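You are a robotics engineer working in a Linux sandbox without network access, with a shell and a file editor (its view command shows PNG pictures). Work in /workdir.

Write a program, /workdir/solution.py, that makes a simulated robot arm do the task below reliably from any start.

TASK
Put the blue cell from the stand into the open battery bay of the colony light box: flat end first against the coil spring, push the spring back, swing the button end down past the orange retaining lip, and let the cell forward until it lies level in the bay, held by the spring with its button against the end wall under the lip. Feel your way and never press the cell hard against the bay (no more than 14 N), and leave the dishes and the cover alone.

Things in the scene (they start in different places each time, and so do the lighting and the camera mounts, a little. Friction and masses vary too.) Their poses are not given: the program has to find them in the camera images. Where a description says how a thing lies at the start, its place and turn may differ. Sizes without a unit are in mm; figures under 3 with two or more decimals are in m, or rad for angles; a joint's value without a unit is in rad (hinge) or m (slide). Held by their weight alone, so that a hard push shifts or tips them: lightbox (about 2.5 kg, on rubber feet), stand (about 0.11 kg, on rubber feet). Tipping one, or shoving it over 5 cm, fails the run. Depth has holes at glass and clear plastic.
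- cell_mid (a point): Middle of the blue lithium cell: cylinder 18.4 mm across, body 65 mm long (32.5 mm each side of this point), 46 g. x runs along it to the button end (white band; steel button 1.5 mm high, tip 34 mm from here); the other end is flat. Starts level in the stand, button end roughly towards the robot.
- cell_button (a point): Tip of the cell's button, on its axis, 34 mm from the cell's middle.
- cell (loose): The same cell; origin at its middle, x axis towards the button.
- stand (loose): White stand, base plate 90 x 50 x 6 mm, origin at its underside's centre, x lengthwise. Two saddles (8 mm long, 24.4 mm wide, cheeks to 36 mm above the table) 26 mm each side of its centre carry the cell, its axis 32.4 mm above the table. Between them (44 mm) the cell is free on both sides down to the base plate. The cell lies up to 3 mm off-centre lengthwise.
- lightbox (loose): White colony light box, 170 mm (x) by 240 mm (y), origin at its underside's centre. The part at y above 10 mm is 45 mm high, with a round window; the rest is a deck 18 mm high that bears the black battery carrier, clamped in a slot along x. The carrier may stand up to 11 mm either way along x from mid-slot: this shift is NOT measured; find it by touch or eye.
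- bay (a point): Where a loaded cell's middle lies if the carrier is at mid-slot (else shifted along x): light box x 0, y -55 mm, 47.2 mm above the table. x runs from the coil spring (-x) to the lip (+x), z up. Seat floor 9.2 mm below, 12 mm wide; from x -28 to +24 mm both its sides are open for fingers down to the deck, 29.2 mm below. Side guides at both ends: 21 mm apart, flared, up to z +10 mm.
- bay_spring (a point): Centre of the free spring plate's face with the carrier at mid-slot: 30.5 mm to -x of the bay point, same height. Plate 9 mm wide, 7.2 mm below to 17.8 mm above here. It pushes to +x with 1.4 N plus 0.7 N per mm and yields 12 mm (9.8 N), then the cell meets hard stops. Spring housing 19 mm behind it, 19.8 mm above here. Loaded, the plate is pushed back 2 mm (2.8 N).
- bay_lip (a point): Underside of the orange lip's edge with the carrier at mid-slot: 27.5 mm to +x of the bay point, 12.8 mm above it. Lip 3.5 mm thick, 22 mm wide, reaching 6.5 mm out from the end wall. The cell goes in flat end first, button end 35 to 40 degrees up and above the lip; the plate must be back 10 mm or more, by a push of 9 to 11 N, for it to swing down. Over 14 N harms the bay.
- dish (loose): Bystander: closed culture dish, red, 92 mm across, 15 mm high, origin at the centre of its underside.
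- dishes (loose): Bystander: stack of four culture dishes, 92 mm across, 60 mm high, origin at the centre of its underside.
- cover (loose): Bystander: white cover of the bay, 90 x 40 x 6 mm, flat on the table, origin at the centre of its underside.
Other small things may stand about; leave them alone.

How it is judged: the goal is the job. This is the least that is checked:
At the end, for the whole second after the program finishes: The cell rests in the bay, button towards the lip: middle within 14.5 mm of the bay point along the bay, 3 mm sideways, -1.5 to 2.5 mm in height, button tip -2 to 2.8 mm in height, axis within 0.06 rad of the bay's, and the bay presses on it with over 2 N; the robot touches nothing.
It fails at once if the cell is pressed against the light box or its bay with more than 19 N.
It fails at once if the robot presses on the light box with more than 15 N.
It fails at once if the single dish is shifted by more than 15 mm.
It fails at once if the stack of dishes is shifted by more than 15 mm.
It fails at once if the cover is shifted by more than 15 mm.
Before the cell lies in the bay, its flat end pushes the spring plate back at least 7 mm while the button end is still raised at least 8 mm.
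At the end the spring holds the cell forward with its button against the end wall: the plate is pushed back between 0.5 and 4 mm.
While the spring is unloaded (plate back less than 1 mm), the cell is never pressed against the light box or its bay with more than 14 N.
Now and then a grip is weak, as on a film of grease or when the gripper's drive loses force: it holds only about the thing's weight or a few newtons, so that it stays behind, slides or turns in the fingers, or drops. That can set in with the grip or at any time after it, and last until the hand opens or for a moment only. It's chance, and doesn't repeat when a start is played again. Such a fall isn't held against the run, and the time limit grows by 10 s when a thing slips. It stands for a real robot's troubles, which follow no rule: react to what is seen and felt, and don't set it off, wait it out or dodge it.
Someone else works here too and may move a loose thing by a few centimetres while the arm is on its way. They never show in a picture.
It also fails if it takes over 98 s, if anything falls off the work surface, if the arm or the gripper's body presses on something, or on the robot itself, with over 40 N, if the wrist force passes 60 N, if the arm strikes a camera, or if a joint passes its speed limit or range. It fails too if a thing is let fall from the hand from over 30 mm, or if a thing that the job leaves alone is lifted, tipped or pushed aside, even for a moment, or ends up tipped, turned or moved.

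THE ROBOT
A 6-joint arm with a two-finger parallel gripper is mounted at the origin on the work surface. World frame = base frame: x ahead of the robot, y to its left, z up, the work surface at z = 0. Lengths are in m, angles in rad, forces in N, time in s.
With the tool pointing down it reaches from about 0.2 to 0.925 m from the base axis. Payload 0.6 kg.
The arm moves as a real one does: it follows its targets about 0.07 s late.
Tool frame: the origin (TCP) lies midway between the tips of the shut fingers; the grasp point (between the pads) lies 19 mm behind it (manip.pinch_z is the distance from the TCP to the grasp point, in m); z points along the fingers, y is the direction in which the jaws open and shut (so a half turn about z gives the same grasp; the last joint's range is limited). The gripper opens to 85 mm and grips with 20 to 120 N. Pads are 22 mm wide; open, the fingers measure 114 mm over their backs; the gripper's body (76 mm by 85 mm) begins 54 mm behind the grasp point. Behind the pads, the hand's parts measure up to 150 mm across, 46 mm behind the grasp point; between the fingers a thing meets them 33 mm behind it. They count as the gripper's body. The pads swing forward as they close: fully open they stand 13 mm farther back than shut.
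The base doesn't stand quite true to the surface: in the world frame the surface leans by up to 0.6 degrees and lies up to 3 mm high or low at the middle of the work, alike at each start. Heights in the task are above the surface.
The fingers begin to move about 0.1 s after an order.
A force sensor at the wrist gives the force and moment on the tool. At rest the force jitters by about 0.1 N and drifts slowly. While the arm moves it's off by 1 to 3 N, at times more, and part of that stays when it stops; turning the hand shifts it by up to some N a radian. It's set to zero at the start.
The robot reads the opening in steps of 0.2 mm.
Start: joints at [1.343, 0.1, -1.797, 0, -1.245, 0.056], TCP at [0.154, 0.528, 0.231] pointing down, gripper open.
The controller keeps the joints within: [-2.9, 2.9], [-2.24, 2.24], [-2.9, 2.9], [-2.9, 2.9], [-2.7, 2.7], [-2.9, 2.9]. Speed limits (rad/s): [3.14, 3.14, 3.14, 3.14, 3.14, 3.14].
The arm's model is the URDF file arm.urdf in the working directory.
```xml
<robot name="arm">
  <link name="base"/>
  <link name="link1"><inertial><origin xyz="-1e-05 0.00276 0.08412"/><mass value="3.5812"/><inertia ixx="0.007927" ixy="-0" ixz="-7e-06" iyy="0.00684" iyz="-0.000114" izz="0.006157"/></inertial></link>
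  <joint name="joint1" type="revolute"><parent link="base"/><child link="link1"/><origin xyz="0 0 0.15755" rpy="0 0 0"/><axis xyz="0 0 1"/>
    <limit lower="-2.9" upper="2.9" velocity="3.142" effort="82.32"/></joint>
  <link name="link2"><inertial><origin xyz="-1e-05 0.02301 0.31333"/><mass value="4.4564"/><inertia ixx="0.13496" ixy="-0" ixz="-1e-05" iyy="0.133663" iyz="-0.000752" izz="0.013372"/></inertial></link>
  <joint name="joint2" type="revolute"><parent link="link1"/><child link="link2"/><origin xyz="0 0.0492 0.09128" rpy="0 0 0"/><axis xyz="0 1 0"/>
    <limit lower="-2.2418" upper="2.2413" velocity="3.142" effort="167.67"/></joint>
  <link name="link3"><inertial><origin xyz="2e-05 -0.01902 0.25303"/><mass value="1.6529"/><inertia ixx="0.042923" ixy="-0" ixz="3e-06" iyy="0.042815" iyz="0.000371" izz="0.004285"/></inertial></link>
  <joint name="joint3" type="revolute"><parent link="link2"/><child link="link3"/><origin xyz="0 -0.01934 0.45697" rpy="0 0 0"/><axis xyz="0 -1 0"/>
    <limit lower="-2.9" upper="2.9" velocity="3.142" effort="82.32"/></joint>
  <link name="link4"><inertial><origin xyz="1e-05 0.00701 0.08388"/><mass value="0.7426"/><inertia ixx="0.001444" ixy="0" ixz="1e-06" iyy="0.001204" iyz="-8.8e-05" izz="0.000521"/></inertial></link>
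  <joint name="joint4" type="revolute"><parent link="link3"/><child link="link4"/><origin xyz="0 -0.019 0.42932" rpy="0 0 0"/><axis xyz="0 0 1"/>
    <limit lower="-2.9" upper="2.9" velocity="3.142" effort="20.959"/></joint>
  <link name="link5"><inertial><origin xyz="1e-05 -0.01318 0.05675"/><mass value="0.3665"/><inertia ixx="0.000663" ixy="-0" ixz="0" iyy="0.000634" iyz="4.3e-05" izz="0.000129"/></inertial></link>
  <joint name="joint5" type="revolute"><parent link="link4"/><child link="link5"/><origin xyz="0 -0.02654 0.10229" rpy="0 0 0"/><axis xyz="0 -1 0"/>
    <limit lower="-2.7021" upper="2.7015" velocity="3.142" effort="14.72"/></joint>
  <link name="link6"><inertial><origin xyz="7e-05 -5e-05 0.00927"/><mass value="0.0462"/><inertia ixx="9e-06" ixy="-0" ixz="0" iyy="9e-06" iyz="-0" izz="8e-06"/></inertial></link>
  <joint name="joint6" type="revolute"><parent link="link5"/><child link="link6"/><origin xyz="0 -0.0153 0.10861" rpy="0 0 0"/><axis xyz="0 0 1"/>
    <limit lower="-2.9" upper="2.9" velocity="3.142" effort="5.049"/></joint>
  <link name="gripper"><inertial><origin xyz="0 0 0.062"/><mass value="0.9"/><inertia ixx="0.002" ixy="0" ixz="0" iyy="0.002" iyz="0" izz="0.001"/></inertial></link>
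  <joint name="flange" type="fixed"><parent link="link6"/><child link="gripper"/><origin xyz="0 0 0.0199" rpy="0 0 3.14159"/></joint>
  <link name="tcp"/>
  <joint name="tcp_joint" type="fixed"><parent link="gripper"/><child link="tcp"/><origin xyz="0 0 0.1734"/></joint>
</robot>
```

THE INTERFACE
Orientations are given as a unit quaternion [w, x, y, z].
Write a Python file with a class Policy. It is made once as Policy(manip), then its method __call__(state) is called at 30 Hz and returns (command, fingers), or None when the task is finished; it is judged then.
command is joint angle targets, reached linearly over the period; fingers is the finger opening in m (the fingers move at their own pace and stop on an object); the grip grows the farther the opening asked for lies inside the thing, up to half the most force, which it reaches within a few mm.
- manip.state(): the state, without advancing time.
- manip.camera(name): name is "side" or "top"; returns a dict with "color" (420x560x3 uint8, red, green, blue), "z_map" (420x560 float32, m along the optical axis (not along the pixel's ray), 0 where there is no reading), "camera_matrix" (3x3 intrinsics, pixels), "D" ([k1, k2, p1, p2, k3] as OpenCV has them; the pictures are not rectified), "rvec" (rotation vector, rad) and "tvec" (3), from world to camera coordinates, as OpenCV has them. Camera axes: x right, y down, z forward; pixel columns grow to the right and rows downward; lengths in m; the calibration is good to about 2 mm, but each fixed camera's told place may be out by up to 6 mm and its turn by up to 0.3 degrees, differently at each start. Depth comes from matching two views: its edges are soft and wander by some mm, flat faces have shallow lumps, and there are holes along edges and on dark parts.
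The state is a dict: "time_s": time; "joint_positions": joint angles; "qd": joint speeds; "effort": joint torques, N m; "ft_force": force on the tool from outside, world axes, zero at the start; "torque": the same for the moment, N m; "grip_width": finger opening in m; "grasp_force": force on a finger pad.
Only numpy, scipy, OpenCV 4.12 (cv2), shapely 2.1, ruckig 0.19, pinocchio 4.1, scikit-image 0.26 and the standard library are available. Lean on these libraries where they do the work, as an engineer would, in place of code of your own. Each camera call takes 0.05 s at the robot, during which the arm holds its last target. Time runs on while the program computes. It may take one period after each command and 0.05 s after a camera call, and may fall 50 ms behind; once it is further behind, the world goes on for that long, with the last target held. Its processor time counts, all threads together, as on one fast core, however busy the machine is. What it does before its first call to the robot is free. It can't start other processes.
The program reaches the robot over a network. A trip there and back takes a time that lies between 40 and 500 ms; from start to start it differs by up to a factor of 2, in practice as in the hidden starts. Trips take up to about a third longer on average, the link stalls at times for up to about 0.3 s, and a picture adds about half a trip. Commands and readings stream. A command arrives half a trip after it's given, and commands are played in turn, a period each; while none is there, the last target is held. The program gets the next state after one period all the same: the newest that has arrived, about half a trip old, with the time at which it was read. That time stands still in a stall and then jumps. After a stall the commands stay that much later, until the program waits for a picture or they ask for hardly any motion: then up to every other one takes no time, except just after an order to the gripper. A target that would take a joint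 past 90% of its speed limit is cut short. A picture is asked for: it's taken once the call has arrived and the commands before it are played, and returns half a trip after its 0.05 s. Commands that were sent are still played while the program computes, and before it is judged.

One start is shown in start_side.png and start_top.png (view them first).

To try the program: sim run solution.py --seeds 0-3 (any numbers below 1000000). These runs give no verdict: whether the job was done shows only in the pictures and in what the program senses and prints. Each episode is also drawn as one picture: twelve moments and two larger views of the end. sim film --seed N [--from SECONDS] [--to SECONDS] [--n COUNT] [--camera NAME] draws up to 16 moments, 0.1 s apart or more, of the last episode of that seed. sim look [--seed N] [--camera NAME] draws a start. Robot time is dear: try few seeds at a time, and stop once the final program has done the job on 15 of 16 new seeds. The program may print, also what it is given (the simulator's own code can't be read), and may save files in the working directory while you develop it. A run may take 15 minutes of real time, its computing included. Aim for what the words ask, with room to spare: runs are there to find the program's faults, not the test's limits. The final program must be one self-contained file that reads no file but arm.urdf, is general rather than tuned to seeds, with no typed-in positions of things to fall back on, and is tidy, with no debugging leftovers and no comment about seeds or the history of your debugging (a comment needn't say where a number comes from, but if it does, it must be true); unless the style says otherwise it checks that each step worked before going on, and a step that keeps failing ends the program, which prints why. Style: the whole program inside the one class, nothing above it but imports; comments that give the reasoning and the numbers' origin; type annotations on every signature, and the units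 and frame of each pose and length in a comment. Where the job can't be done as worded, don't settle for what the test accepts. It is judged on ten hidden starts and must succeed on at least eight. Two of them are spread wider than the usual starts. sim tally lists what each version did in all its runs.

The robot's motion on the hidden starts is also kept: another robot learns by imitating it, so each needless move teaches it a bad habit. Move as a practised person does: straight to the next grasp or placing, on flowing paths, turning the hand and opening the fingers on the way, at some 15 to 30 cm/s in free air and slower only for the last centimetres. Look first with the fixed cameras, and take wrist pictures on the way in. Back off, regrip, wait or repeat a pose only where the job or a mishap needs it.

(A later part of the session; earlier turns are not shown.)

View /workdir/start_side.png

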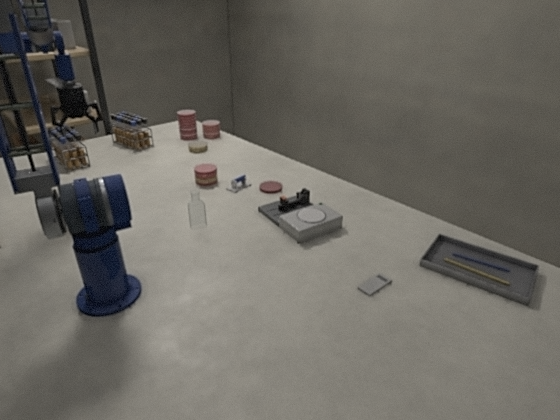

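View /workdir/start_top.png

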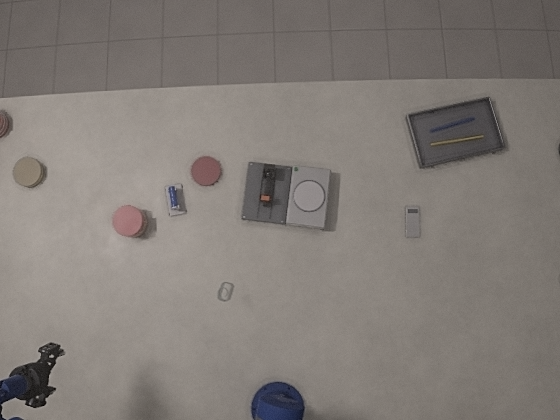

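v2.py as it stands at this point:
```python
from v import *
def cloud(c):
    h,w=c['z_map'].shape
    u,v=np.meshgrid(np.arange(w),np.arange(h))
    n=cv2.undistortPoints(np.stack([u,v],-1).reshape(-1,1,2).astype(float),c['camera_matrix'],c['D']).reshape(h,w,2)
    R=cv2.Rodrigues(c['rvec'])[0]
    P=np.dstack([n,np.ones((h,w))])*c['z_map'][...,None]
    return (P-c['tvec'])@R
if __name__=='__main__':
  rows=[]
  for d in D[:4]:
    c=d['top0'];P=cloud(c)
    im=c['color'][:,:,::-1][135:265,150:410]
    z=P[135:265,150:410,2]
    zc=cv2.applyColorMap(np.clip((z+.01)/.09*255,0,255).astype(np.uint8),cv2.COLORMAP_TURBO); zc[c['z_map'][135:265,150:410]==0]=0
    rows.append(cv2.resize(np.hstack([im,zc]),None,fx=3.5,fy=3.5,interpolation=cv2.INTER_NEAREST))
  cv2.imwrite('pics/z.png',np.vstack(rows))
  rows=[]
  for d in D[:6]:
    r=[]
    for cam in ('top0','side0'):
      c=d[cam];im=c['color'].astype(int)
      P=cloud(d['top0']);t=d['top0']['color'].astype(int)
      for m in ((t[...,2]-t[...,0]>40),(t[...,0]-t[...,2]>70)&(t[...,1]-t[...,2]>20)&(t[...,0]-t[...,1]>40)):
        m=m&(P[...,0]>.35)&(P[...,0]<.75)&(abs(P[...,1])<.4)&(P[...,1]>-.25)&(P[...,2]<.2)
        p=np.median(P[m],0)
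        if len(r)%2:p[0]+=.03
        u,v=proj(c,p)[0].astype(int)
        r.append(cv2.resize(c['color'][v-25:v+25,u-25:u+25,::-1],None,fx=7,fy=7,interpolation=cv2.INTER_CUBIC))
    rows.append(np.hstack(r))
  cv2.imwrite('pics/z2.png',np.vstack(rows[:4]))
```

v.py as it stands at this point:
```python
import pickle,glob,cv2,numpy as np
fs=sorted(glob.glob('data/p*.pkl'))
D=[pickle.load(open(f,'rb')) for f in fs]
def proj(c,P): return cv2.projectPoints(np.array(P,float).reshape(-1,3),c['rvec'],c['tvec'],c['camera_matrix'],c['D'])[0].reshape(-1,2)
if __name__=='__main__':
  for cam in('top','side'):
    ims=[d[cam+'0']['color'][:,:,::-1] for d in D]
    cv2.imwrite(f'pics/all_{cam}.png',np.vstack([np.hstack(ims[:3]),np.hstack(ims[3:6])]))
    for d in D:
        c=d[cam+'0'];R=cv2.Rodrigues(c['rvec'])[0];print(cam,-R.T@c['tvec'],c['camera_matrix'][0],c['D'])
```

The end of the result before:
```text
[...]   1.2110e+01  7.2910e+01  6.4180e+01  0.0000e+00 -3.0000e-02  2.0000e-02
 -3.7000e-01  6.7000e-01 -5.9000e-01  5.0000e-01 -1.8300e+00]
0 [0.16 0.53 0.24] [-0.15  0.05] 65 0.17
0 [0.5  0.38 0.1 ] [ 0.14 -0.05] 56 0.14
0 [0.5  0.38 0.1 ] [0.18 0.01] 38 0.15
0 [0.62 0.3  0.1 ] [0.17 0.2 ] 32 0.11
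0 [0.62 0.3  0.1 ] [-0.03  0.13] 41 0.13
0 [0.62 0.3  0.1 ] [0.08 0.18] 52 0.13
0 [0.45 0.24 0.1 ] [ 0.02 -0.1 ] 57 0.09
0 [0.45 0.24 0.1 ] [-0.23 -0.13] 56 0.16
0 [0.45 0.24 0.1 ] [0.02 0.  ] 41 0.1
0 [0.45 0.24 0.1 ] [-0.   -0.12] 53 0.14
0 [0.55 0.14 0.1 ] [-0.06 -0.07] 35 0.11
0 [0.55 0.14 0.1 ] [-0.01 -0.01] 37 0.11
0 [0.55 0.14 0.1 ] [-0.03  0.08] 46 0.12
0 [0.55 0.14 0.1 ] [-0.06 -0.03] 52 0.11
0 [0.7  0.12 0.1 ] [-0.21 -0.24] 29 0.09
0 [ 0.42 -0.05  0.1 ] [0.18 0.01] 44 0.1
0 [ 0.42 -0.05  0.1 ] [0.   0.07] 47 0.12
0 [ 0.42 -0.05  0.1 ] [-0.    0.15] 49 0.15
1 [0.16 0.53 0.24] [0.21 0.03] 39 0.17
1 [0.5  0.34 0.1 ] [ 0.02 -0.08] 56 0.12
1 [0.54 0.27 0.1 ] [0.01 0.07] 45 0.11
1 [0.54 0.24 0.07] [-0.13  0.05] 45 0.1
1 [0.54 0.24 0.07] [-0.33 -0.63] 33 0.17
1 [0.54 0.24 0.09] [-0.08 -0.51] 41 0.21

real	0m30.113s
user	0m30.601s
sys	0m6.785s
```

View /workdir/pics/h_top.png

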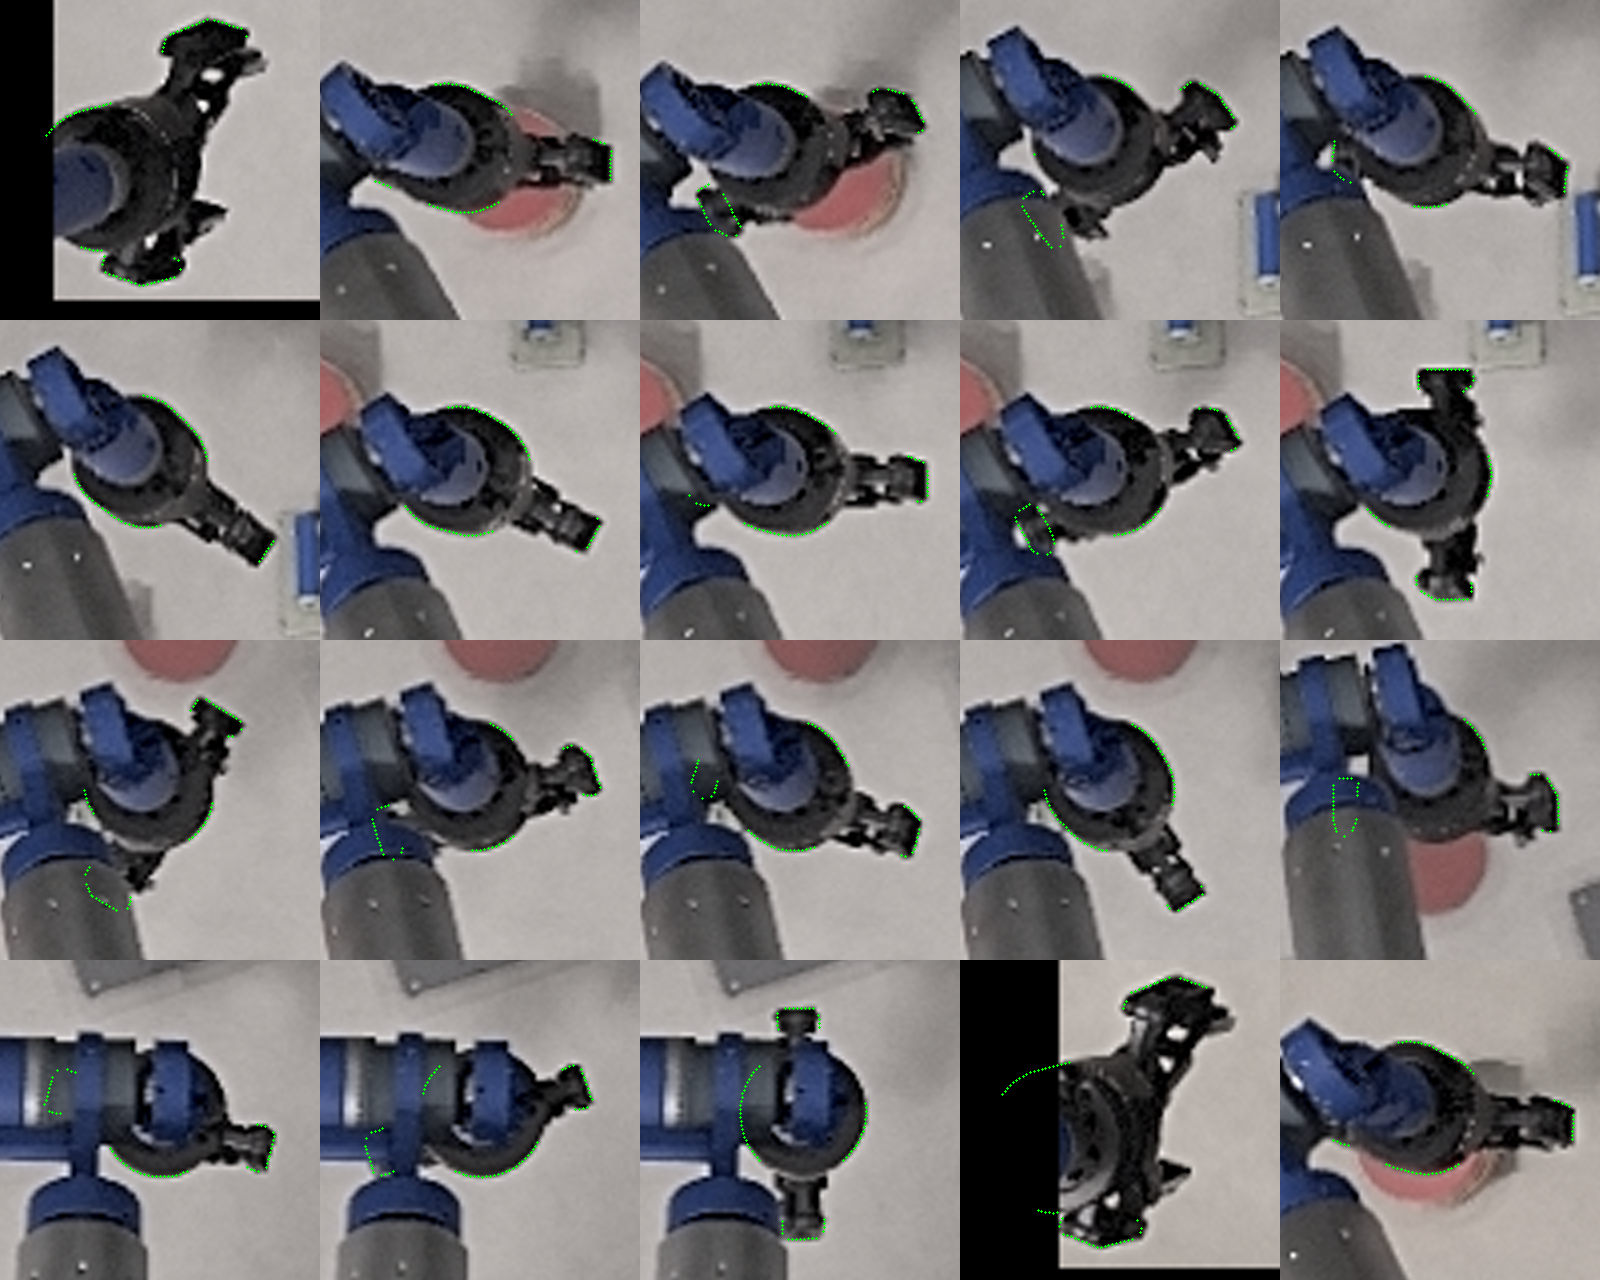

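```bash
cd /workdir; cat > v3.py <<'E'
from v import *;from v2 import cloud
rows=[]
for d in D:
    r=[];P=cloud(d['top0']);t=d['top0']['color'].astype(float);wb=np.median(t[120:350,100:450].reshape(-1,3),0);t/=wb
    for k,m in enumerate((((t[...,2]-t[...,0])/(t[...,2]+t[...,0]+.05)>.3),(t[...,0]-t[...,2]>.35)&(t[...,1]-t[...,2]>.1))):
        m=m&(P[...,0]>.35)&(P[...,0]<.75)&(P[...,1]<(.4,.12)[k])&(P[...,1]>-.25)&(P[...,2]<.2)&(P[...,2]>.02)
        p=np.median(P[m],0);print(k,wb,p.round(3),m.sum(),np.median(t[m],0).round(2))
        for cam in ('top0','side0'):
          c=d[cam];u,v=proj(c,p)[0].astype(int)
          r.append(cv2.resize(c['color'][v-17:v+17,u-17:u+17,::-1],None,fx=9,fy=9,interpolation=cv2.INTER_NEAREST))
    rows.append(np.hstack(r))
cv2.imwrite('pics/z2.png',np.vstack(rows[:5]))
E
python3 v3.py
```

View /workdir/pics/z2.png

```text
0 [159. 153. 151.] [0.595 0.245 0.035] 80 [0.37 0.48 0.78]
1 [159. 153. 151.] [ 0.589 -0.037  0.059] 17 [0.99 0.73 0.6 ]
0 [134. 128. 128.] [0.561 0.25  0.037] 45 [0.29 0.35 0.61]
1 [134. 128. 128.] [ 0.536 -0.02   0.061] 16 [1.   0.75 0.61]
0 [157. 150. 144.] [0.571 0.255 0.041] 85 [0.43 0.53 0.88]
1 [157. 150. 144.] [ 0.557 -0.058  0.062] 16 [1.08 0.8  0.66]
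0 [149. 143. 137.] [0.536 0.162 0.04 ] 60 [0.37 0.45 0.73]
1 [149. 143. 137.] [ 0.51  -0.155  0.064] 14 [1.04 0.75 0.62]
0 [139. 135. 132.] [0.479 0.176 0.033] 82 [0.38 0.47 0.8 ]
1 [139. 135. 132.] [ 0.538 -0.067  0.056] 15 [0.96 0.67 0.57]
0 [157. 147. 145.] [0.411 0.235 0.034] 77 [0.3  0.39 0.65]
1 [157. 147. 145.] [ 0.475 -0.076  0.056] 15 [1.07 0.79 0.66]
```

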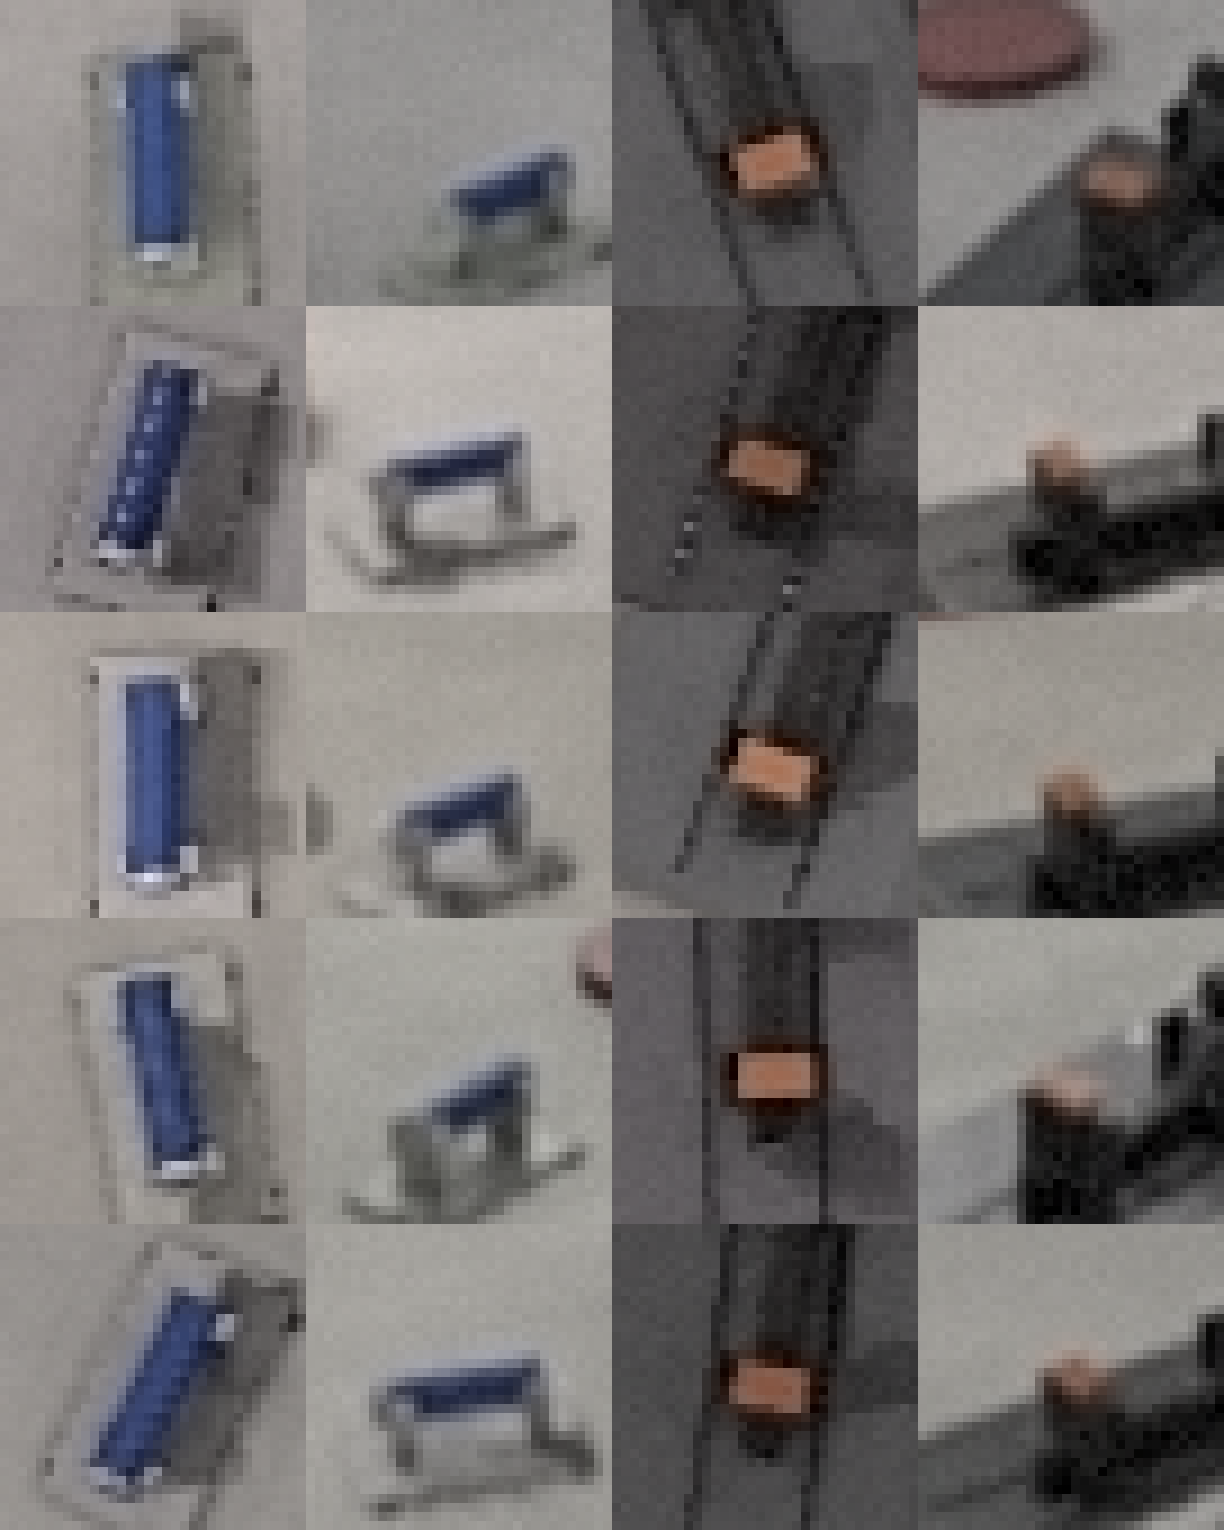

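```bash
cd /workdir; cat > solution.py <<'E'
from collections.abc import Callable, Iterator
from typing import Any

import cv2
import numpy as np
import pinocchio as pin
import ruckig
import shapely
from scipy.interpolate import BPoly
from scipy.ndimage import map_coordinates
from scipy.optimize import least_squares
from scipy.spatial.transform import Rotation


class Policy:
    DT = 1 / 30
    SURFACE_LEAN = (-0.0003, -0.0089, 0.0)
    SURFACE_HEIGHT = -0.0069
    RADIUS = 0.0092
    HALF = 0.0325
    STAND_Z = 0.0324
    BAY_Z = 0.0472
    PLATE_X = -0.0305
    LIP_TOP = 0.0163
    PRELOAD, RATE = 1.4, 700.0
    LIP_MIDDLE = 0.034
    BAND = 0.006
    TILT = np.radians(38)
    SQUEEZE = 0.011
    OPEN, READY, SHUT = 0.085, 0.040, 0.008

    class Mishap(Exception):
        """A step did not work; another attempt may."""

    def __init__(self, manip: Any) -> None:
        self.manip = manip
        self.model = pin.buildModelFromUrdf("arm.urdf")
        self.data = self.model.createData()
        self.tcp = self.model.getFrameId("tcp")
        self.table = pin.SE3(pin.exp3(np.array(self.SURFACE_LEAN)), np.array([0, 0, self.SURFACE_HEIGHT]))
        self.fingers = self.OPEN
        self.depth = 0.013
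        self.holding = False
        self.fix = np.zeros(4)
        self.sightings = []
        self.steps = None
        self.tag = ''

    def __call__(self, state: dict) -> tuple[np.ndarray, float] | None:
        self.sense(state)
        if self.steps is None:
            self.joints = np.array(state["joint_positions"])
            self.target = self.pose.copy()
            self.steps = self.job()
        try:
            next(self.steps)
        except StopIteration:
            return None
        self.joints = self.solve(self.target, self.joints)
        return self.joints, self.fingers

    # ---- kinematics
    @staticmethod
    def axes(heading: float, tilt: float = 0.0) -> np.ndarray:
        return Rotation.from_euler("ZY", [heading, -tilt]).as_matrix()

    def forward(self, joints: np.ndarray) -> pin.SE3:
        pin.framesForwardKinematics(self.model, self.data, joints)
        return self.data.oMf[self.tcp].copy()

    def solve(self, pose: np.ndarray, joints: np.ndarray) -> np.ndarray:
        goal = self.table * pin.SE3(self.axes(*pose[3:]) * [-1, 1, -1], pose[:3].copy())
        for _ in range(20):
            now = self.forward(joints)
            error = np.r_[goal.translation - now.translation, pin.log3(goal.rotation @ now.rotation.T)]
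            if np.abs(error).max() < 1e-6:
                break
            jacobian = pin.computeFrameJacobian(self.model, self.data, joints, self.tcp, pin.LOCAL_WORLD_ALIGNED)
            joints = joints + np.linalg.solve(jacobian, error)
        return joints

    def sense(self, state: dict) -> None:
        self.state = state
        self.tool = self.table.actInv(self.forward(np.array(state["joint_positions"])))
        along = -self.tool.rotation[:, 0]
        self.pose = np.r_[self.tool.translation, np.arctan2(along[1], along[0]) % (2 * np.pi), np.arcsin(along[2])]
        self.force = self.table.rotation.T @ state["ft_force"]

    # ---- seeing
    def shoot(self, name: str) -> dict:
        picture = dict(self.manip.camera(name))
        self.sense(self.manip.state())
        told = pin.SE3(cv2.Rodrigues(picture["rvec"])[0], np.array(picture["tvec"], float).ravel()).inverse()
        picture["mount"] = self.table.actInv(told)
        picture["top"] = name == "top"
        colour = picture["color"].astype(np.float32)
        if name == "top":
            bare = self.level(picture)
        else:
            bare = np.zeros(colour.shape[:2], bool)
            bare[250::4, 200:400:4] = True
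        picture["rgb"] = colour / np.median(colour[bare], axis=0)
        return picture

    def level(self, picture: dict) -> np.ndarray:
        depth = picture["z_map"]
        if not hasattr(self, "rays"):
            pixels = np.indices(depth.shape, dtype=np.float32)[::-1].reshape(2, -1).T.copy()
            rays = cv2.undistortPoints(pixels[:, None], picture["camera_matrix"], picture["D"])
            self.rays = np.dstack([rays.reshape(*depth.shape, 2), np.ones_like(depth)])
        mount = picture["mount"]
        seen = self.rays * depth[..., None]
        points = seen[::3, ::3].reshape(-1, 3) @ mount.rotation.T + mount.translation
        points = points[(abs(points - [0.5, 0, 0]) < [0.3, 0.6, 0.03]).all(axis=1)]
        terms = np.c_[points[:, :2], np.ones(len(points))]
        flat = np.ones(len(points), bool)
        for band in (0.012, 0.008, 0.007, 0.007):
            plane = np.linalg.lstsq(terms[flat], points[flat, 2], rcond=None)[0]
            flat = abs(terms @ plane - points[:, 2]) < band
        mount = pin.SE3(pin.exp3(np.array([-plane[1], plane[0], 0])), np.array([0, 0, -plane[2]])) * mount
        if not hasattr(self, "mount"):
            self.mount = mount
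        picture["mount"] = self.mount
        picture["height"] = np.where(depth > 0, seen @ mount.rotation[2] + mount.translation[2], np.nan)
        bare = np.zeros(depth.shape, bool)
        bare[::4, ::4] = abs(picture["height"][::4, ::4]) < 0.005
        return bare

    def lens(self, picture: dict, fix: np.ndarray | None = None) -> tuple[pin.SE3, np.ndarray]:
        mount, matrix = picture["mount"], picture["camera_matrix"].copy()
        if picture["top"]:
            fix = self.fix if fix is None else fix
            mount = pin.SE3(self.axes(fix[2]) @ mount.rotation, mount.translation + [fix[0], fix[1], 0])
            matrix[[0, 1], [0, 1]] *= 1 + fix[3]
        return mount, matrix

    def project(self, picture: dict, points: np.ndarray, fix: np.ndarray | None = None) -> np.ndarray:
        mount, matrix = self.lens(picture, fix)
        local = (np.reshape(points, (-1, 3)) - mount.translation) @ mount.rotation
        return cv2.projectPoints(local, np.zeros(3), np.zeros(3), matrix, picture["D"])[0][:, 0]

    def locate(self, picture: dict, pixels: np.ndarray, height: float | np.ndarray) -> np.ndarray:
        mount, matrix = self.lens(picture)
        rays = cv2.undistortPoints(np.array(pixels, float).reshape(-1, 1, 2), matrix, picture["D"])[:, 0]
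        rays = np.c_[rays, np.ones(len(rays))] @ mount.rotation.T
        return mount.translation + rays * ((height - mount.translation[2]) / rays[:, 2])[:, None]

    @staticmethod
    def sample(image: np.ndarray, pixels: np.ndarray, order: int = 1) -> np.ndarray:
        return map_coordinates(image, [pixels[..., 1], pixels[..., 0]], order=order)

    def edges(self, image: np.ndarray, pixels: np.ndarray, normals: np.ndarray, reach: float = 2.5):
        steps = np.arange(-reach, reach + 0.1, 0.25)
        profile = self.sample(image, pixels[:, None] + normals[:, None] * steps[:, None])
        rise = np.diff(profile, axis=1)
        weight = np.clip(rise - 0.4 * rise.max(axis=1, keepdims=True), 0, None) + 1e-9
        return weight @ (steps[1:] - 0.125) / weight.sum(axis=1), profile[:, 2], profile[:, -1]

    def hand_outline(self, picture: dict) -> tuple[np.ndarray, np.ndarray]:
        turn = np.linspace(0, 2 * np.pi, 40, endpoint=False)

        def drum(radius: float, *ends: float) -> list:
            return [[(radius * np.cos(a), radius * np.sin(a), z) for a in turn for z in ends]]

        def links(*corners: tuple) -> list:
            return [[(sx * x, sy * y, z) for x, y, z in corners for sx in (-1, 1)] for sy in (-1, 1)]

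        def shadow(parts: list) -> shapely.Geometry:
            corners = [np.array(part) / 1000 @ self.tool.rotation.T + self.tool.translation for part in parts]
            return shapely.union_all([shapely.multipoints(self.project(picture, c)).convex_hull for c in corners])

        sharp = shadow(drum(36.5, -169.5, -126)
                       + links((12.6, 52, -108), (12.6, 67.3, -108), (12.1, 64, -60), (12.1, 72.9, -60)))
        vague = shadow(drum(27, -170, -300) + links((21, 0, -130), (21, 44, -125), (21, 56, -58), (21, 0, -75))
                       + links((13, 40, -60), (13, 57, -60), (13, 57, -18), (13, 40, -11))).buffer(1)
        rims = [part.exterior for part in shapely.get_parts(shapely.orient_polygons(sharp))]
        behind, pixels, ahead = (
            np.vstack([shapely.get_coordinates(rim.interpolate((np.arange(rim.length) + step) % rim.length))
                       for rim in rims]) for step in (-1.2, 0, 1.2))
        chord = np.linalg.norm(ahead - behind, axis=1)
        normals = (ahead - behind)[:, ::-1] * [1, -1] / chord[:, None]
        keep = (chord > 2.3) & ~shapely.contains_xy(vague, *pixels.T)
        return pixels[keep], normals[keep]

    def register(self, picture: dict) -> bool:
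        red = picture["rgb"][..., 0]
        pixels, normals = self.hand_outline(picture)
        shifts = np.mgrid[-7:8, -7:8].reshape(2, -1).T[:, None].astype(float)
        clipped = red.clip(0.3, 0.7)
        contrast = self.sample(clipped, pixels + shifts + 1.2 * normals) - self.sample(clipped, pixels + shifts - 1.2 * normals)
        shift = shifts[contrast.sum(axis=1).argmax(), 0]
        for _ in range(3):
            offset, inside, outside = self.edges(red, pixels + shift, normals)
            good = (inside < 0.5) & (outside > 0.7)
            if good.sum() < 15:
                return False
            shift = shift + least_squares(lambda s: normals[good] @ s - offset[good], [0, 0], loss="cauchy", f_scale=0.3).x
        centre = self.tool.act(np.array([0, 0, -0.12]))
        self.sightings.append((centre, self.project(picture, centre)[0] + shift))
        print('reg', shift.round(2), good.sum(), np.median(abs(offset[good])).round(2))
        points, seen = map(np.array, zip(*self.sightings))
        spread = np.array([0.01, 0.01, 0.003, 0.003])
        self.fix = least_squares(
            lambda fix: np.r_[(self.project(picture, points, fix) - seen).ravel() / 0.2, fix / spread], self.fix, x_scale=spread).x
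        print('fix', (self.fix * 1000).round(1))
        return True

    @staticmethod
    def blobs(mask: np.ndarray, least: int, most: int) -> Iterator[np.ndarray]:
        count, labels, stats, _ = cv2.connectedComponentsWithStats(mask.astype(np.uint8))
        for label in range(1, count):
            if least <= stats[label, cv2.CC_STAT_AREA] <= most:
                yield labels == label

    def find_cell(self, picture: dict) -> np.ndarray:
        rgb, height = picture["rgb"], picture["height"]
        blue = rgb[..., 2] - rgb[..., 0]
        found = []
        for blob in self.blobs((blue > 0.13) & ~(height > 0.11), 60, 260):
            full = np.percentile(blue[blob], 70)
            core = blob & (blue > 0.7 * full) & np.isfinite(height)
            if core.sum() < 15:
                continue
            top = np.percentile(height[core], 60)
            rows, columns = np.nonzero(cv2.dilate(blob.astype(np.uint8), np.ones((3, 3))))
            weight = np.clip((blue[rows, columns] / full - 0.25) / 0.5, 0, 1)
            z = top - self.RADIUS + 0.002
            if abs(z - self.STAND_Z) < 0.005:
                z = self.STAND_Z
            points = self.locate(picture, np.c_[columns, rows], z)
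            middle = np.average(points, axis=0, weights=weight)
            spread, directions = np.linalg.eigh(np.cov(points[:, :2].T, aweights=weight, ddof=0))
            width, length = np.sqrt(12 * spread)
            along = np.r_[directions[:, 1], 0]
            along *= -np.sign(along @ middle)
            print('cell', middle.round(4), 'top', top.round(4), 'size', width.round(4), length.round(4), 'blue', full.round(2))
            if 0.011 < width < 0.026 and 0.040 < length < 0.072:
                found.append((abs(length - 0.059) + abs(width - 0.018),
                              np.r_[middle + along * self.BAND / 2, np.arctan2(along[1], along[0]) % (2 * np.pi), 0]))
        if not found:
            raise self.Mishap("the cell is not in sight")
        return min(found, key=lambda item: item[0])[1]

    def find_bay(self, picture: dict) -> np.ndarray:
        rgb, height = picture["rgb"], picture["height"]
        orange = rgb[..., 0] - rgb[..., 2]
        lip_z = self.BAY_Z + self.LIP_TOP
        x, y = np.meshgrid(np.arange(-0.14, 0.08, 0.012), np.arange(-0.09, 0.21, 0.012))
        keep = (abs(y) > 0.02)
        x, y = x[keep], y[keep]
        z = np.where((abs(x + self.LIP_MIDDLE) < 0.085) & (y > -0.065) & (y < 0.175), np.where(y > 0.065, 0.045, 0.018), 0)
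        best = (np.inf, None, None)
        mask = (orange > 0.2) & (rgb[..., 1] - rgb[..., 2] > 0.04) & ~(abs(height - lip_z) > 0.02)
        for blob in self.blobs(mask, 12, 90):
            rows, columns = np.nonzero(cv2.dilate(blob.astype(np.uint8), np.ones((3, 3))))
            full = np.percentile(rgb[..., 0][blob], 75)
            weight = np.clip((rgb[rows, columns, 0] / full - 0.4) / 0.45, 0, 1)
            lip = np.average(self.locate(picture, np.c_[columns, rows], lip_z), axis=0, weights=weight)
            lip2 = np.average(self.locate(picture, np.c_[columns, rows], lip_z), axis=0, weights=np.clip(orange[rows, columns] - .08, 0, None))
            for step, span in ((0.12, np.pi), (0.015, 0.12)):
                headings = (np.pi if span > 1 else heading) + np.arange(-span, span, step)
                cos, sin = np.cos(headings)[:, None], np.sin(headings)[:, None]
                points = np.dstack(np.broadcast_arrays(lip[0] + cos * x - sin * y, lip[1] + sin * x + cos * y, z))
                seen = self.sample(height, self.project(picture, points), 0).reshape(len(headings), -1)
                misfit = np.fmin(abs(seen - z), 0.015).mean(axis=1)
                heading = headings[misfit.argmin()]
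            print('lip', lip.round(4), ((lip2 - lip) * 1000).round(1), blob.sum(), weight.sum().round(1), misfit.min().round(4), heading.round(3))
            if misfit.min() < best[0]:
                best = (misfit.min(), lip, heading)
        misfit, lip, heading = best
        if misfit > 0.008:
            raise self.Mishap("the light box is not in sight")
        run = np.linspace(-0.068, 0.068, 45)
        for _ in range(2):
            axes = self.axes(heading)
            lines = []
            for y, z, brighter in ((0.065, 0.045, 1), (-0.065, 0.018, -1)):
                points = np.r_[lip[:2], z] + np.outer(run - self.LIP_MIDDLE, axes[:, 0]) + y * axes[:, 1]
                pixels = self.project(picture, points)
                normals = self.project(picture, points + 0.001 * brighter * axes[:, 1]) - pixels
                size = np.linalg.norm(normals, axis=1)
                offset, inside, outside = self.edges(rgb[..., 1], pixels, normals / size[:, None], 3.5)
                good = (outside - inside > 0.1) & ~(self.sample(height, pixels, 0) > 0.07)
                lines.append((run[good], (offset * brighter / size)[good]))
            fit = least_squares(lambda p: np.concatenate([p[i] + 1000 * p[2] * r - o for i, (r, o) in enumerate(lines)]),
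                                np.zeros(3), loss="cauchy", f_scale=0.5).x
            heading += fit[2]
        print('bay', fit.round(2), [len(r) for r, o in lines], heading.round(4))
        return np.r_[(lip - self.LIP_MIDDLE * self.axes(heading)[:, 0])[:2], self.BAY_Z, heading % (2 * np.pi)]

    def stayed(self, before: dict, now: dict, point: np.ndarray) -> bool:
        u, v = np.rint(self.project(before, point)[0]).astype(int)
        patch = before["color"][v - 4:v + 14, u - 14:u + 15]
        match = cv2.matchTemplate(now["color"][v - 20:v + 30, u - 30:u + 31], patch, cv2.TM_CCOEFF_NORMED)
        _, score, _, place = cv2.minMaxLoc(match)
        print('stayed', round(score, 2), place)
        return place == (16, 16) and score > 0.6

    # ---- moving
    def ramp(self, length: float, speed: float, accel: float) -> np.ndarray:
        wish, plan = ruckig.InputParameter(1), ruckig.Trajectory(1)
        wish.target_position, wish.max_velocity = [length], [speed]
        wish.max_acceleration, wish.max_jerk = [accel], [6 * accel]
        ruckig.Ruckig(1).calculate(wish, plan)
        times = np.minimum(np.arange(self.DT, plan.duration + self.DT, self.DT), plan.duration)
        return np.array([plan.at_time(t)[0][0] for t in times])

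    def travel(self, *poses: np.ndarray, speed: float = 0.28, limit: float = 8.0) -> Iterator[None]:
        curve = BPoly(np.array([self.target, *poses])[:, None], [0, 1])
        knots = np.linspace(0, 1, 200)
        arc = np.r_[0, np.linalg.norm(np.diff(curve(knots), axis=0) * [1, 1, 1, 0.15, 0.15], axis=1).cumsum()]
        rest = self.force
        for pose in curve(np.interp(self.ramp(arc[-1], speed, 0.7), arc, knots)):
            self.target = pose
            yield
            self.watch(np.linalg.norm(self.force - rest) < limit, "the hand met something on its way")

    def watch(self, fine: bool, complaint: str) -> None:
        if self.holding and self.state["grip_width"] < 0.015:
            self.holding = False
            raise self.Mishap("the cell slipped out of the fingers")
        if not fine:
            raise self.Mishap(complaint)

    def wait(self, seconds: float, done: Callable[[], bool] = lambda: False) -> Iterator[None]:
        for _ in range(round(seconds / self.DT)):
            if done():
                return
            yield

    @staticmethod
    def above(pose: np.ndarray, rise: float) -> np.ndarray:
        return pose + [0, 0, rise, 0, 0]

    def in_bay(self, corner: np.ndarray) -> np.ndarray:
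        point = self.bay[:3] + self.axes(self.bay[3]) @ corner[:3]
        reach = self.axes(self.bay[3], corner[3]) @ [self.HALF, 0, -self.RADIUS - self.depth]
        return np.r_[point + reach, self.bay[3], corner[3]]

    def felt(self) -> tuple[np.ndarray, np.ndarray]:
        point = self.tool.act(np.array([self.HALF, 0, -self.RADIUS - self.depth]))
        axes = self.axes(self.bay[3])
        return np.r_[(point - self.bay[:3]) @ axes, self.pose[4]], self.force @ axes - self.tare

    def job(self) -> Iterator[None]:
        top, side = self.shoot("top"), self.shoot("side")
        self.register(top)
        cell = self.find_cell(top)
        self.bay = self.find_bay(top)
        self.tare = np.zeros(3)
        hover = self.above(cell, 0.045)
        self.tag = 'go'
        yield from self.travel(self.above(hover, 0.08), hover)
        now = self.shoot("side")
        if not self.stayed(side, now, cell[:3]):
            print("MOVED cell")
            return
        side, later = now, self.shoot("top")
        self.register(later)
        cell, self.bay = self.find_cell(top), self.find_bay(later)
        grasp = self.above(cell, -self.depth)
        self.fingers = self.READY
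        self.tag = 'down'
        yield from self.travel(self.above(grasp, 0.03), grasp, speed=0.15)
        self.fingers = self.SHUT
        self.tag = 'close'
        yield from self.wait(1.5, lambda: self.state["grasp_force"] > 40)
        print('grip', self.state["grasp_force"], self.state["grip_width"])
        self.holding = True
        corner = np.array([self.PLATE_X + 0.004, 0, self.RADIUS + 0.0015, self.TILT])
        entry = self.in_bay(corner)
        hover = self.above(entry, 0.04)
        self.tag = 'carry'
        yield from self.travel(self.above(grasp, 0.05), self.above(grasp, 0.11), self.above(hover, 0.04), hover)
        now = self.shoot("side")
        if not self.stayed(side, now, self.bay[:3] + self.axes(self.bay[3]) @ [self.LIP_MIDDLE, 0, self.LIP_TOP]):
            print("MOVED box")
            return
        self.tag = 'enter'
        yield from self.travel(entry, speed=0.06)
        yield from self.wait(0.5)
        self.tare = self.felt()[1]
        self.tag = 'push'
        free = []
        while True:
            at, force = self.felt()
            if 2.5 < force[0] < 8:
                free.append(at[0] + (force[0] - self.PRELOAD) / self.RATE)
            plate = np.median(free) if len(free) > 3 else self.PLATE_X - 0.003
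            if corner[0] < plate - self.SQUEEZE + 1e-5 or np.linalg.norm(force) > 10.5:
                break
            corner[0] = max(corner[0] - 0.005 * self.DT, plate - self.SQUEEZE)
            self.target = self.in_bay(corner)
            yield
        yield from self.wait(0.6)
        print('plate', plate - self.PLATE_X, self.felt())
        if self.felt()[1][0] < 7.5:
            return
        self.tag = 'swing'
        for turned in self.ramp(self.TILT, 0.15, 0.4):
            corner[3] = self.TILT - turned
            self.target = self.in_bay(corner)
            yield
            self.watch(np.linalg.norm(self.felt()[1]) < 12, "swing")
        yield from self.wait(0.5)
        self.tag = 'fwd'
        while self.felt()[1][0] > 1.0 and corner[0] < plate:
            corner[0] += (0.005 if corner[0] < plate - 0.004 else 0.0015) * self.DT
            self.target = self.in_bay(corner)
            yield
        yield from self.wait(0.5)
        self.tag = 'lower'
        while self.felt()[1][2] < 4 and corner[2] > self.RADIUS - 0.002:
            corner[2] -= 0.001 * self.DT
            self.target = self.in_bay(corner)
            yield
        yield from self.wait(0.5)
        self.tag = 'open'
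        self.holding, self.fingers = False, self.READY
        yield from self.wait(1.0, lambda: self.state["grip_width"] > 0.024)
        yield from self.travel(self.above(self.target, 0.08), self.target + [0, 0.08, 0.08, 0, 0])
        self.shoot("side")
        self.find_cell(self.shoot("top"))
E
cat > devtail.txt <<'E'

import pickle as _pk, time as _tm, builtins as _b
_Base=Policy
class Policy(_Base):
    def __init__(s,m):
        super().__init__(m); s._log=[]; s._pics=[]; s._id=None; s._tag=''
    def shoot(s,name):
        p=super().shoot(name)
        if s._id is None: s._id=f'{_tm.time()%1e5:.2f}'; print('ID',s._id)
        s._pics.append(dict({k:p[k] for k in('color','camera_matrix','D','rvec','tvec')},z_map=p['z_map'] if name=='top' else None,name=name,st=s.manip.state(),bay=getattr(s,'bay',None),fix=s.fix.copy(),depth=s.depth,target=s.target.copy()))
        return p
    def __call__(s,st):
        r=None
        try:
            if 'fault' in globals(): st=fault(s,st) or st
            r=super().__call__(st)
            if r is not None and getattr(s,'_w',None) is not None: r=(r[0],s._w)
            g=s.steps;names=[]
            while g is not None and getattr(g,'gi_frame',None): names.append(g.gi_code.co_name); g=g.gi_yieldfrom
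            names=[n for n in names if n not in('job','wait')]
            s._tag=getattr(s,'tag',None) or '/'.join(names[-2:])
            e=dict(st,pose=s.pose,target=s.target.copy(),force=s.force,tag=s._tag,fingers=s.fingers)
            if getattr(s,'bay',None) is not None and hasattr(s,'tare'):
                e['at'],e['f']=s.felt();e['cmd']=np.r_[(s.target[:3]-s.axes(*s.target[3:])@[s.HALF,0,-s.RADIUS-s.depth]-s.bay[:3])@s.axes(s.bay[3]),s.target[4]];e['M']=st['torque']@s.axes(s.bay[3])
            s._log.append(e)
            return r
        finally:
            if r is None: _pk.dump((s._log,s._pics[:30]),open(f'data/r{s._id}.pkl','wb'))
E
cat > off.py <<'E'
import pickle,glob,numpy as np,time,sys
from solution import Policy
class M:
    def __init__(s,d):s.d=d
    def camera(s,n):return s.d[n] if n in s.d else s.d.get(n+'0',s.d)
    def state(s):return s.d['st']
if __name__=='__main__':
  for f in sorted(glob.glob('data/p*.pkl')):
    d=pickle.load(open(f,'rb'));p=Policy(M(d));print(f)
    for k in '01':
      d['top']=d['top'+k];t=time.process_time();pic=p.shoot('top');t1=time.process_time()
      if k=='0':p.register(pic)
      t2=time.process_time();c=p.find_cell(pic);t3=time.process_time();b=p.find_bay(pic);print(c.round(4),b.round(4),np.diff([t,t1,t2,t3,time.process_time()]).round(3))
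E
OMP_NUM_THREADS=1 OPENBLAS_NUM_THREADS=1 python3 off.py
```

```text
data/p1799222065.86.pkl
reg [-5.25  2.18] 61 0.19
fix [  4.8 -11.8  -0.    0.8]
cell [ 8.068e-01 -5.474e-01 -6.000e-04] top 0.0066 size 0.0177 0.1426 blue 0.19
cell [0.6018 0.2354 0.0324] top 0.0381 size 0.0202 0.0574 blue 0.39
lip [ 0.5935 -0.0498  0.0635] [ 0.6  0.2 -0. ] 45 43.1 0.0042 3.375
bay [-2.23 -1.25  0.01] [43, 45] 3.4561
[0.5988 0.2352 0.0324 3.1946 0.    ] [ 0.6258 -0.0393  0.0472  3.4561] [1.196 0.124 0.019 0.147]
cell [ 0.8072 -0.5481 -0.0013] top 0.0059 size 0.0178 0.1432 blue 0.19
cell [0.6018 0.2354 0.0324] top 0.0366 size 0.0202 0.0573 blue 0.39
lip [ 0.5935 -0.0496  0.0635] [ 0.6  0.1 -0. ] 46 42.6 0.0041 3.375
bay [-2.15 -1.03  0.01] [44, 45] 3.4556
[0.5988 0.2352 0.0324 3.1921 0.    ] [ 0.6258 -0.0391  0.0472  3.4556] [0.009 0.    0.007 0.032]
data/p1799222065.94.pkl
reg [-2.44 -2.76] 48 0.29
fix [-5.4 -5.7  0.4  0.1]
cell [0.5606 0.2487 0.0324] top 0.0384 size 0.0206 0.0573 blue 0.32
lip [ 0.5301 -0.0249  0.0635] [-0.1 -0.3  0. ] 46 37.3 0.004 2.835
bay [-0.97 -0.2   0.  ] [45, 45] 2.8559
[0.5577 0.2494 0.0324 2.9121 0.    ] [ 0.5627 -0.0344  0.0472  2.8559] [0.524 0.018 0.005 0.021]
cell [0.5605 0.2488 0.0324] top 0.0389 size 0.0203 0.057 blue 0.33
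lip [ 0.5301 -0.0248  0.0635] [-0.4 -0.3  0. ] 42 37.5 0.0041 2.88
bay [-0.87 -0.1  -0.  ] [45, 45] 2.854
[0.5576 0.2495 0.0324 2.9124 0.    ] [ 0.5627 -0.0345  0.0472  2.854 ] [0.009 0.    0.006 0.028]
data/p1799222065.95.pkl
reg [-1.51 -2.84] 40 0.19
fix [-5.7 -3.5  0.3 -0. ]
cell [ 8.033e-01 -5.486e-01 -2.000e-04] top 0.007 size 0.0195 0.1431 blue 0.19
cell [0.5671 0.2546 0.0324] top 0.0391 size 0.0218 0.0608 blue 0.4
lip [ 0.5516 -0.0609  0.0635] [ 0.3 -0.8 -0. ] 51 43.4 0.004 2.835
bay [-0.41  0.21 -0.  ] [45, 45] 2.8003
[0.5641 0.2545 0.0324 3.1731 0.    ] [ 0.5837 -0.0722  0.0472  2.8003] [0.246 0.023 0.01  0.026]
cell [ 8.034e-01 -5.488e-01 -2.000e-04] top 0.007 size 0.0194 0.1423 blue 0.19
cell [0.5672 0.2546 0.0324] top 0.0393 size 0.0218 0.0609 blue 0.4
lip [ 0.5517 -0.0608  0.0635] [ 0.3 -0.9  0. ] 50 43.5 0.0037 2.835
bay [-0.44  0.16 -0.  ] [45, 45] 2.7982
[0.5642 0.2546 0.0324 3.1716 0.    ] [ 0.5837 -0.0723  0.0472  2.7982] [0.011 0.    0.009 0.027]
data/p1799222065.99.pkl
reg [1.   0.02] 64 0.19
fix [-0.1  2.3 -0.  -0.1]
cell [ 8.074e-01 -5.480e-01 -6.000e-04] top 0.0066 size 0.0166 0.1397 blue 0.16
cell [0.539  0.1674 0.0324] top 0.0394 size 0.0213 0.0598 blue 0.35
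lip [ 0.5104 -0.1518  0.0635] [-0.2 -0.7  0. ] 43 40.7 0.0043 3.105
bay [-1.46 -0.59  0.  ] [45, 45] 3.1991
[0.536  0.1667 0.0324 3.377  0.    ] [ 0.5444 -0.1498  0.0472  3.1991] [0.197 0.019 0.01  0.029]
cell [ 0.8065 -0.5461  0.001 ] top 0.0082 size 0.0163 0.1394 blue 0.16
cell [0.5389 0.1674 0.0324] top 0.0386 size 0.0212 0.0599 blue 0.36
lip [ 0.5104 -0.1518  0.0635] [-0.2 -0.6  0. ] 44 40.9 0.0044 3.09
bay [-1.55 -0.8   0.01] [45, 45] 3.1991
[0.5359 0.1667 0.0324 3.3753 0.    ] [ 0.5443 -0.1499  0.0472  3.1991] [0.012 0.    0.007 0.029]
data/p1799222074.87.pkl
reg [-1.6 -0.4] 42 0.23
fix [-0.7 -3.6  0.1  0.2]
cell [ 0.8021 -0.549  -0.    ] top 0.0072 size 0.0169 0.1413 blue 0.18
cell [0.4788 0.1733 0.0324] top 0.0385 size 0.0207 0.0598 blue 0.38
lip [ 0.536  -0.0709  0.0635] [ 0.3 -0.4  0. ] 47 40.0 0.0044 2.895
bay [-1.25  0.07  0.  ] [43, 45] 2.9868
[0.4761 0.1747 0.0324 2.6702 0.    ] [ 0.5696 -0.0761  0.0472  2.9868] [0.206 0.018 0.008 0.029]
cell [ 8.023e-01 -5.494e-01 -1.000e-04] top 0.0071 size 0.0171 0.1423 blue 0.19
cell [0.4789 0.1733 0.0324] top 0.0379 size 0.0211 0.0602 blue 0.38
lip [ 0.536  -0.071   0.0635] [ 0.2 -0.5 -0. ] 45 40.3 0.0044 2.955
bay [-1.25  0.04 -0.  ] [44, 45] 2.9866
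[0.4763 0.1747 0.0324 2.6721 0.    ] [ 0.5696 -0.0762  0.0472  2.9866] [0.012 0.    0.008 0.024]
data/p1799222075.83.pkl
reg [-0.78  0.76] 68 0.25
fix [ 1.7 -1.7 -0.1  0.1]
cell [ 8.001e-01 -5.492e-01 -2.000e-04] top 0.007 size 0.0189 0.1429 blue 0.19
cell [0.4131 0.2345 0.0324] top 0.0385 size 0.0209 0.0595 blue 0.31
lip [ 0.4764 -0.0767  0.0635] [ 0.6 -0.5 -0. ] 41 41.5 0.0037 2.82
bay [-0.04 -2.89 -0.  ] [45, 45] 2.8392
[0.4103 0.2334 0.0324 3.5108 0.    ] [ 0.5088 -0.0868  0.0472  2.8392] [0.041 0.026 0.01  0.031]
cell [ 0.8002 -0.5495 -0.    ] top 0.0072 size 0.0189 0.1425 blue 0.19
cell [0.413  0.2345 0.0324] top 0.0382 size 0.0209 0.0594 blue 0.32
lip [ 0.4763 -0.0766  0.0635] [ 0.7 -0.5 -0. ] 42 41.6 0.0038 2.805
bay [ 0.05 -2.7   0.  ] [45, 45] 2.8416
[0.4102 0.2334 0.0324 3.5123 0.    ] [ 0.5088 -0.0867  0.0472  2.8416] [0.013 0.    0.01  0.032]
```

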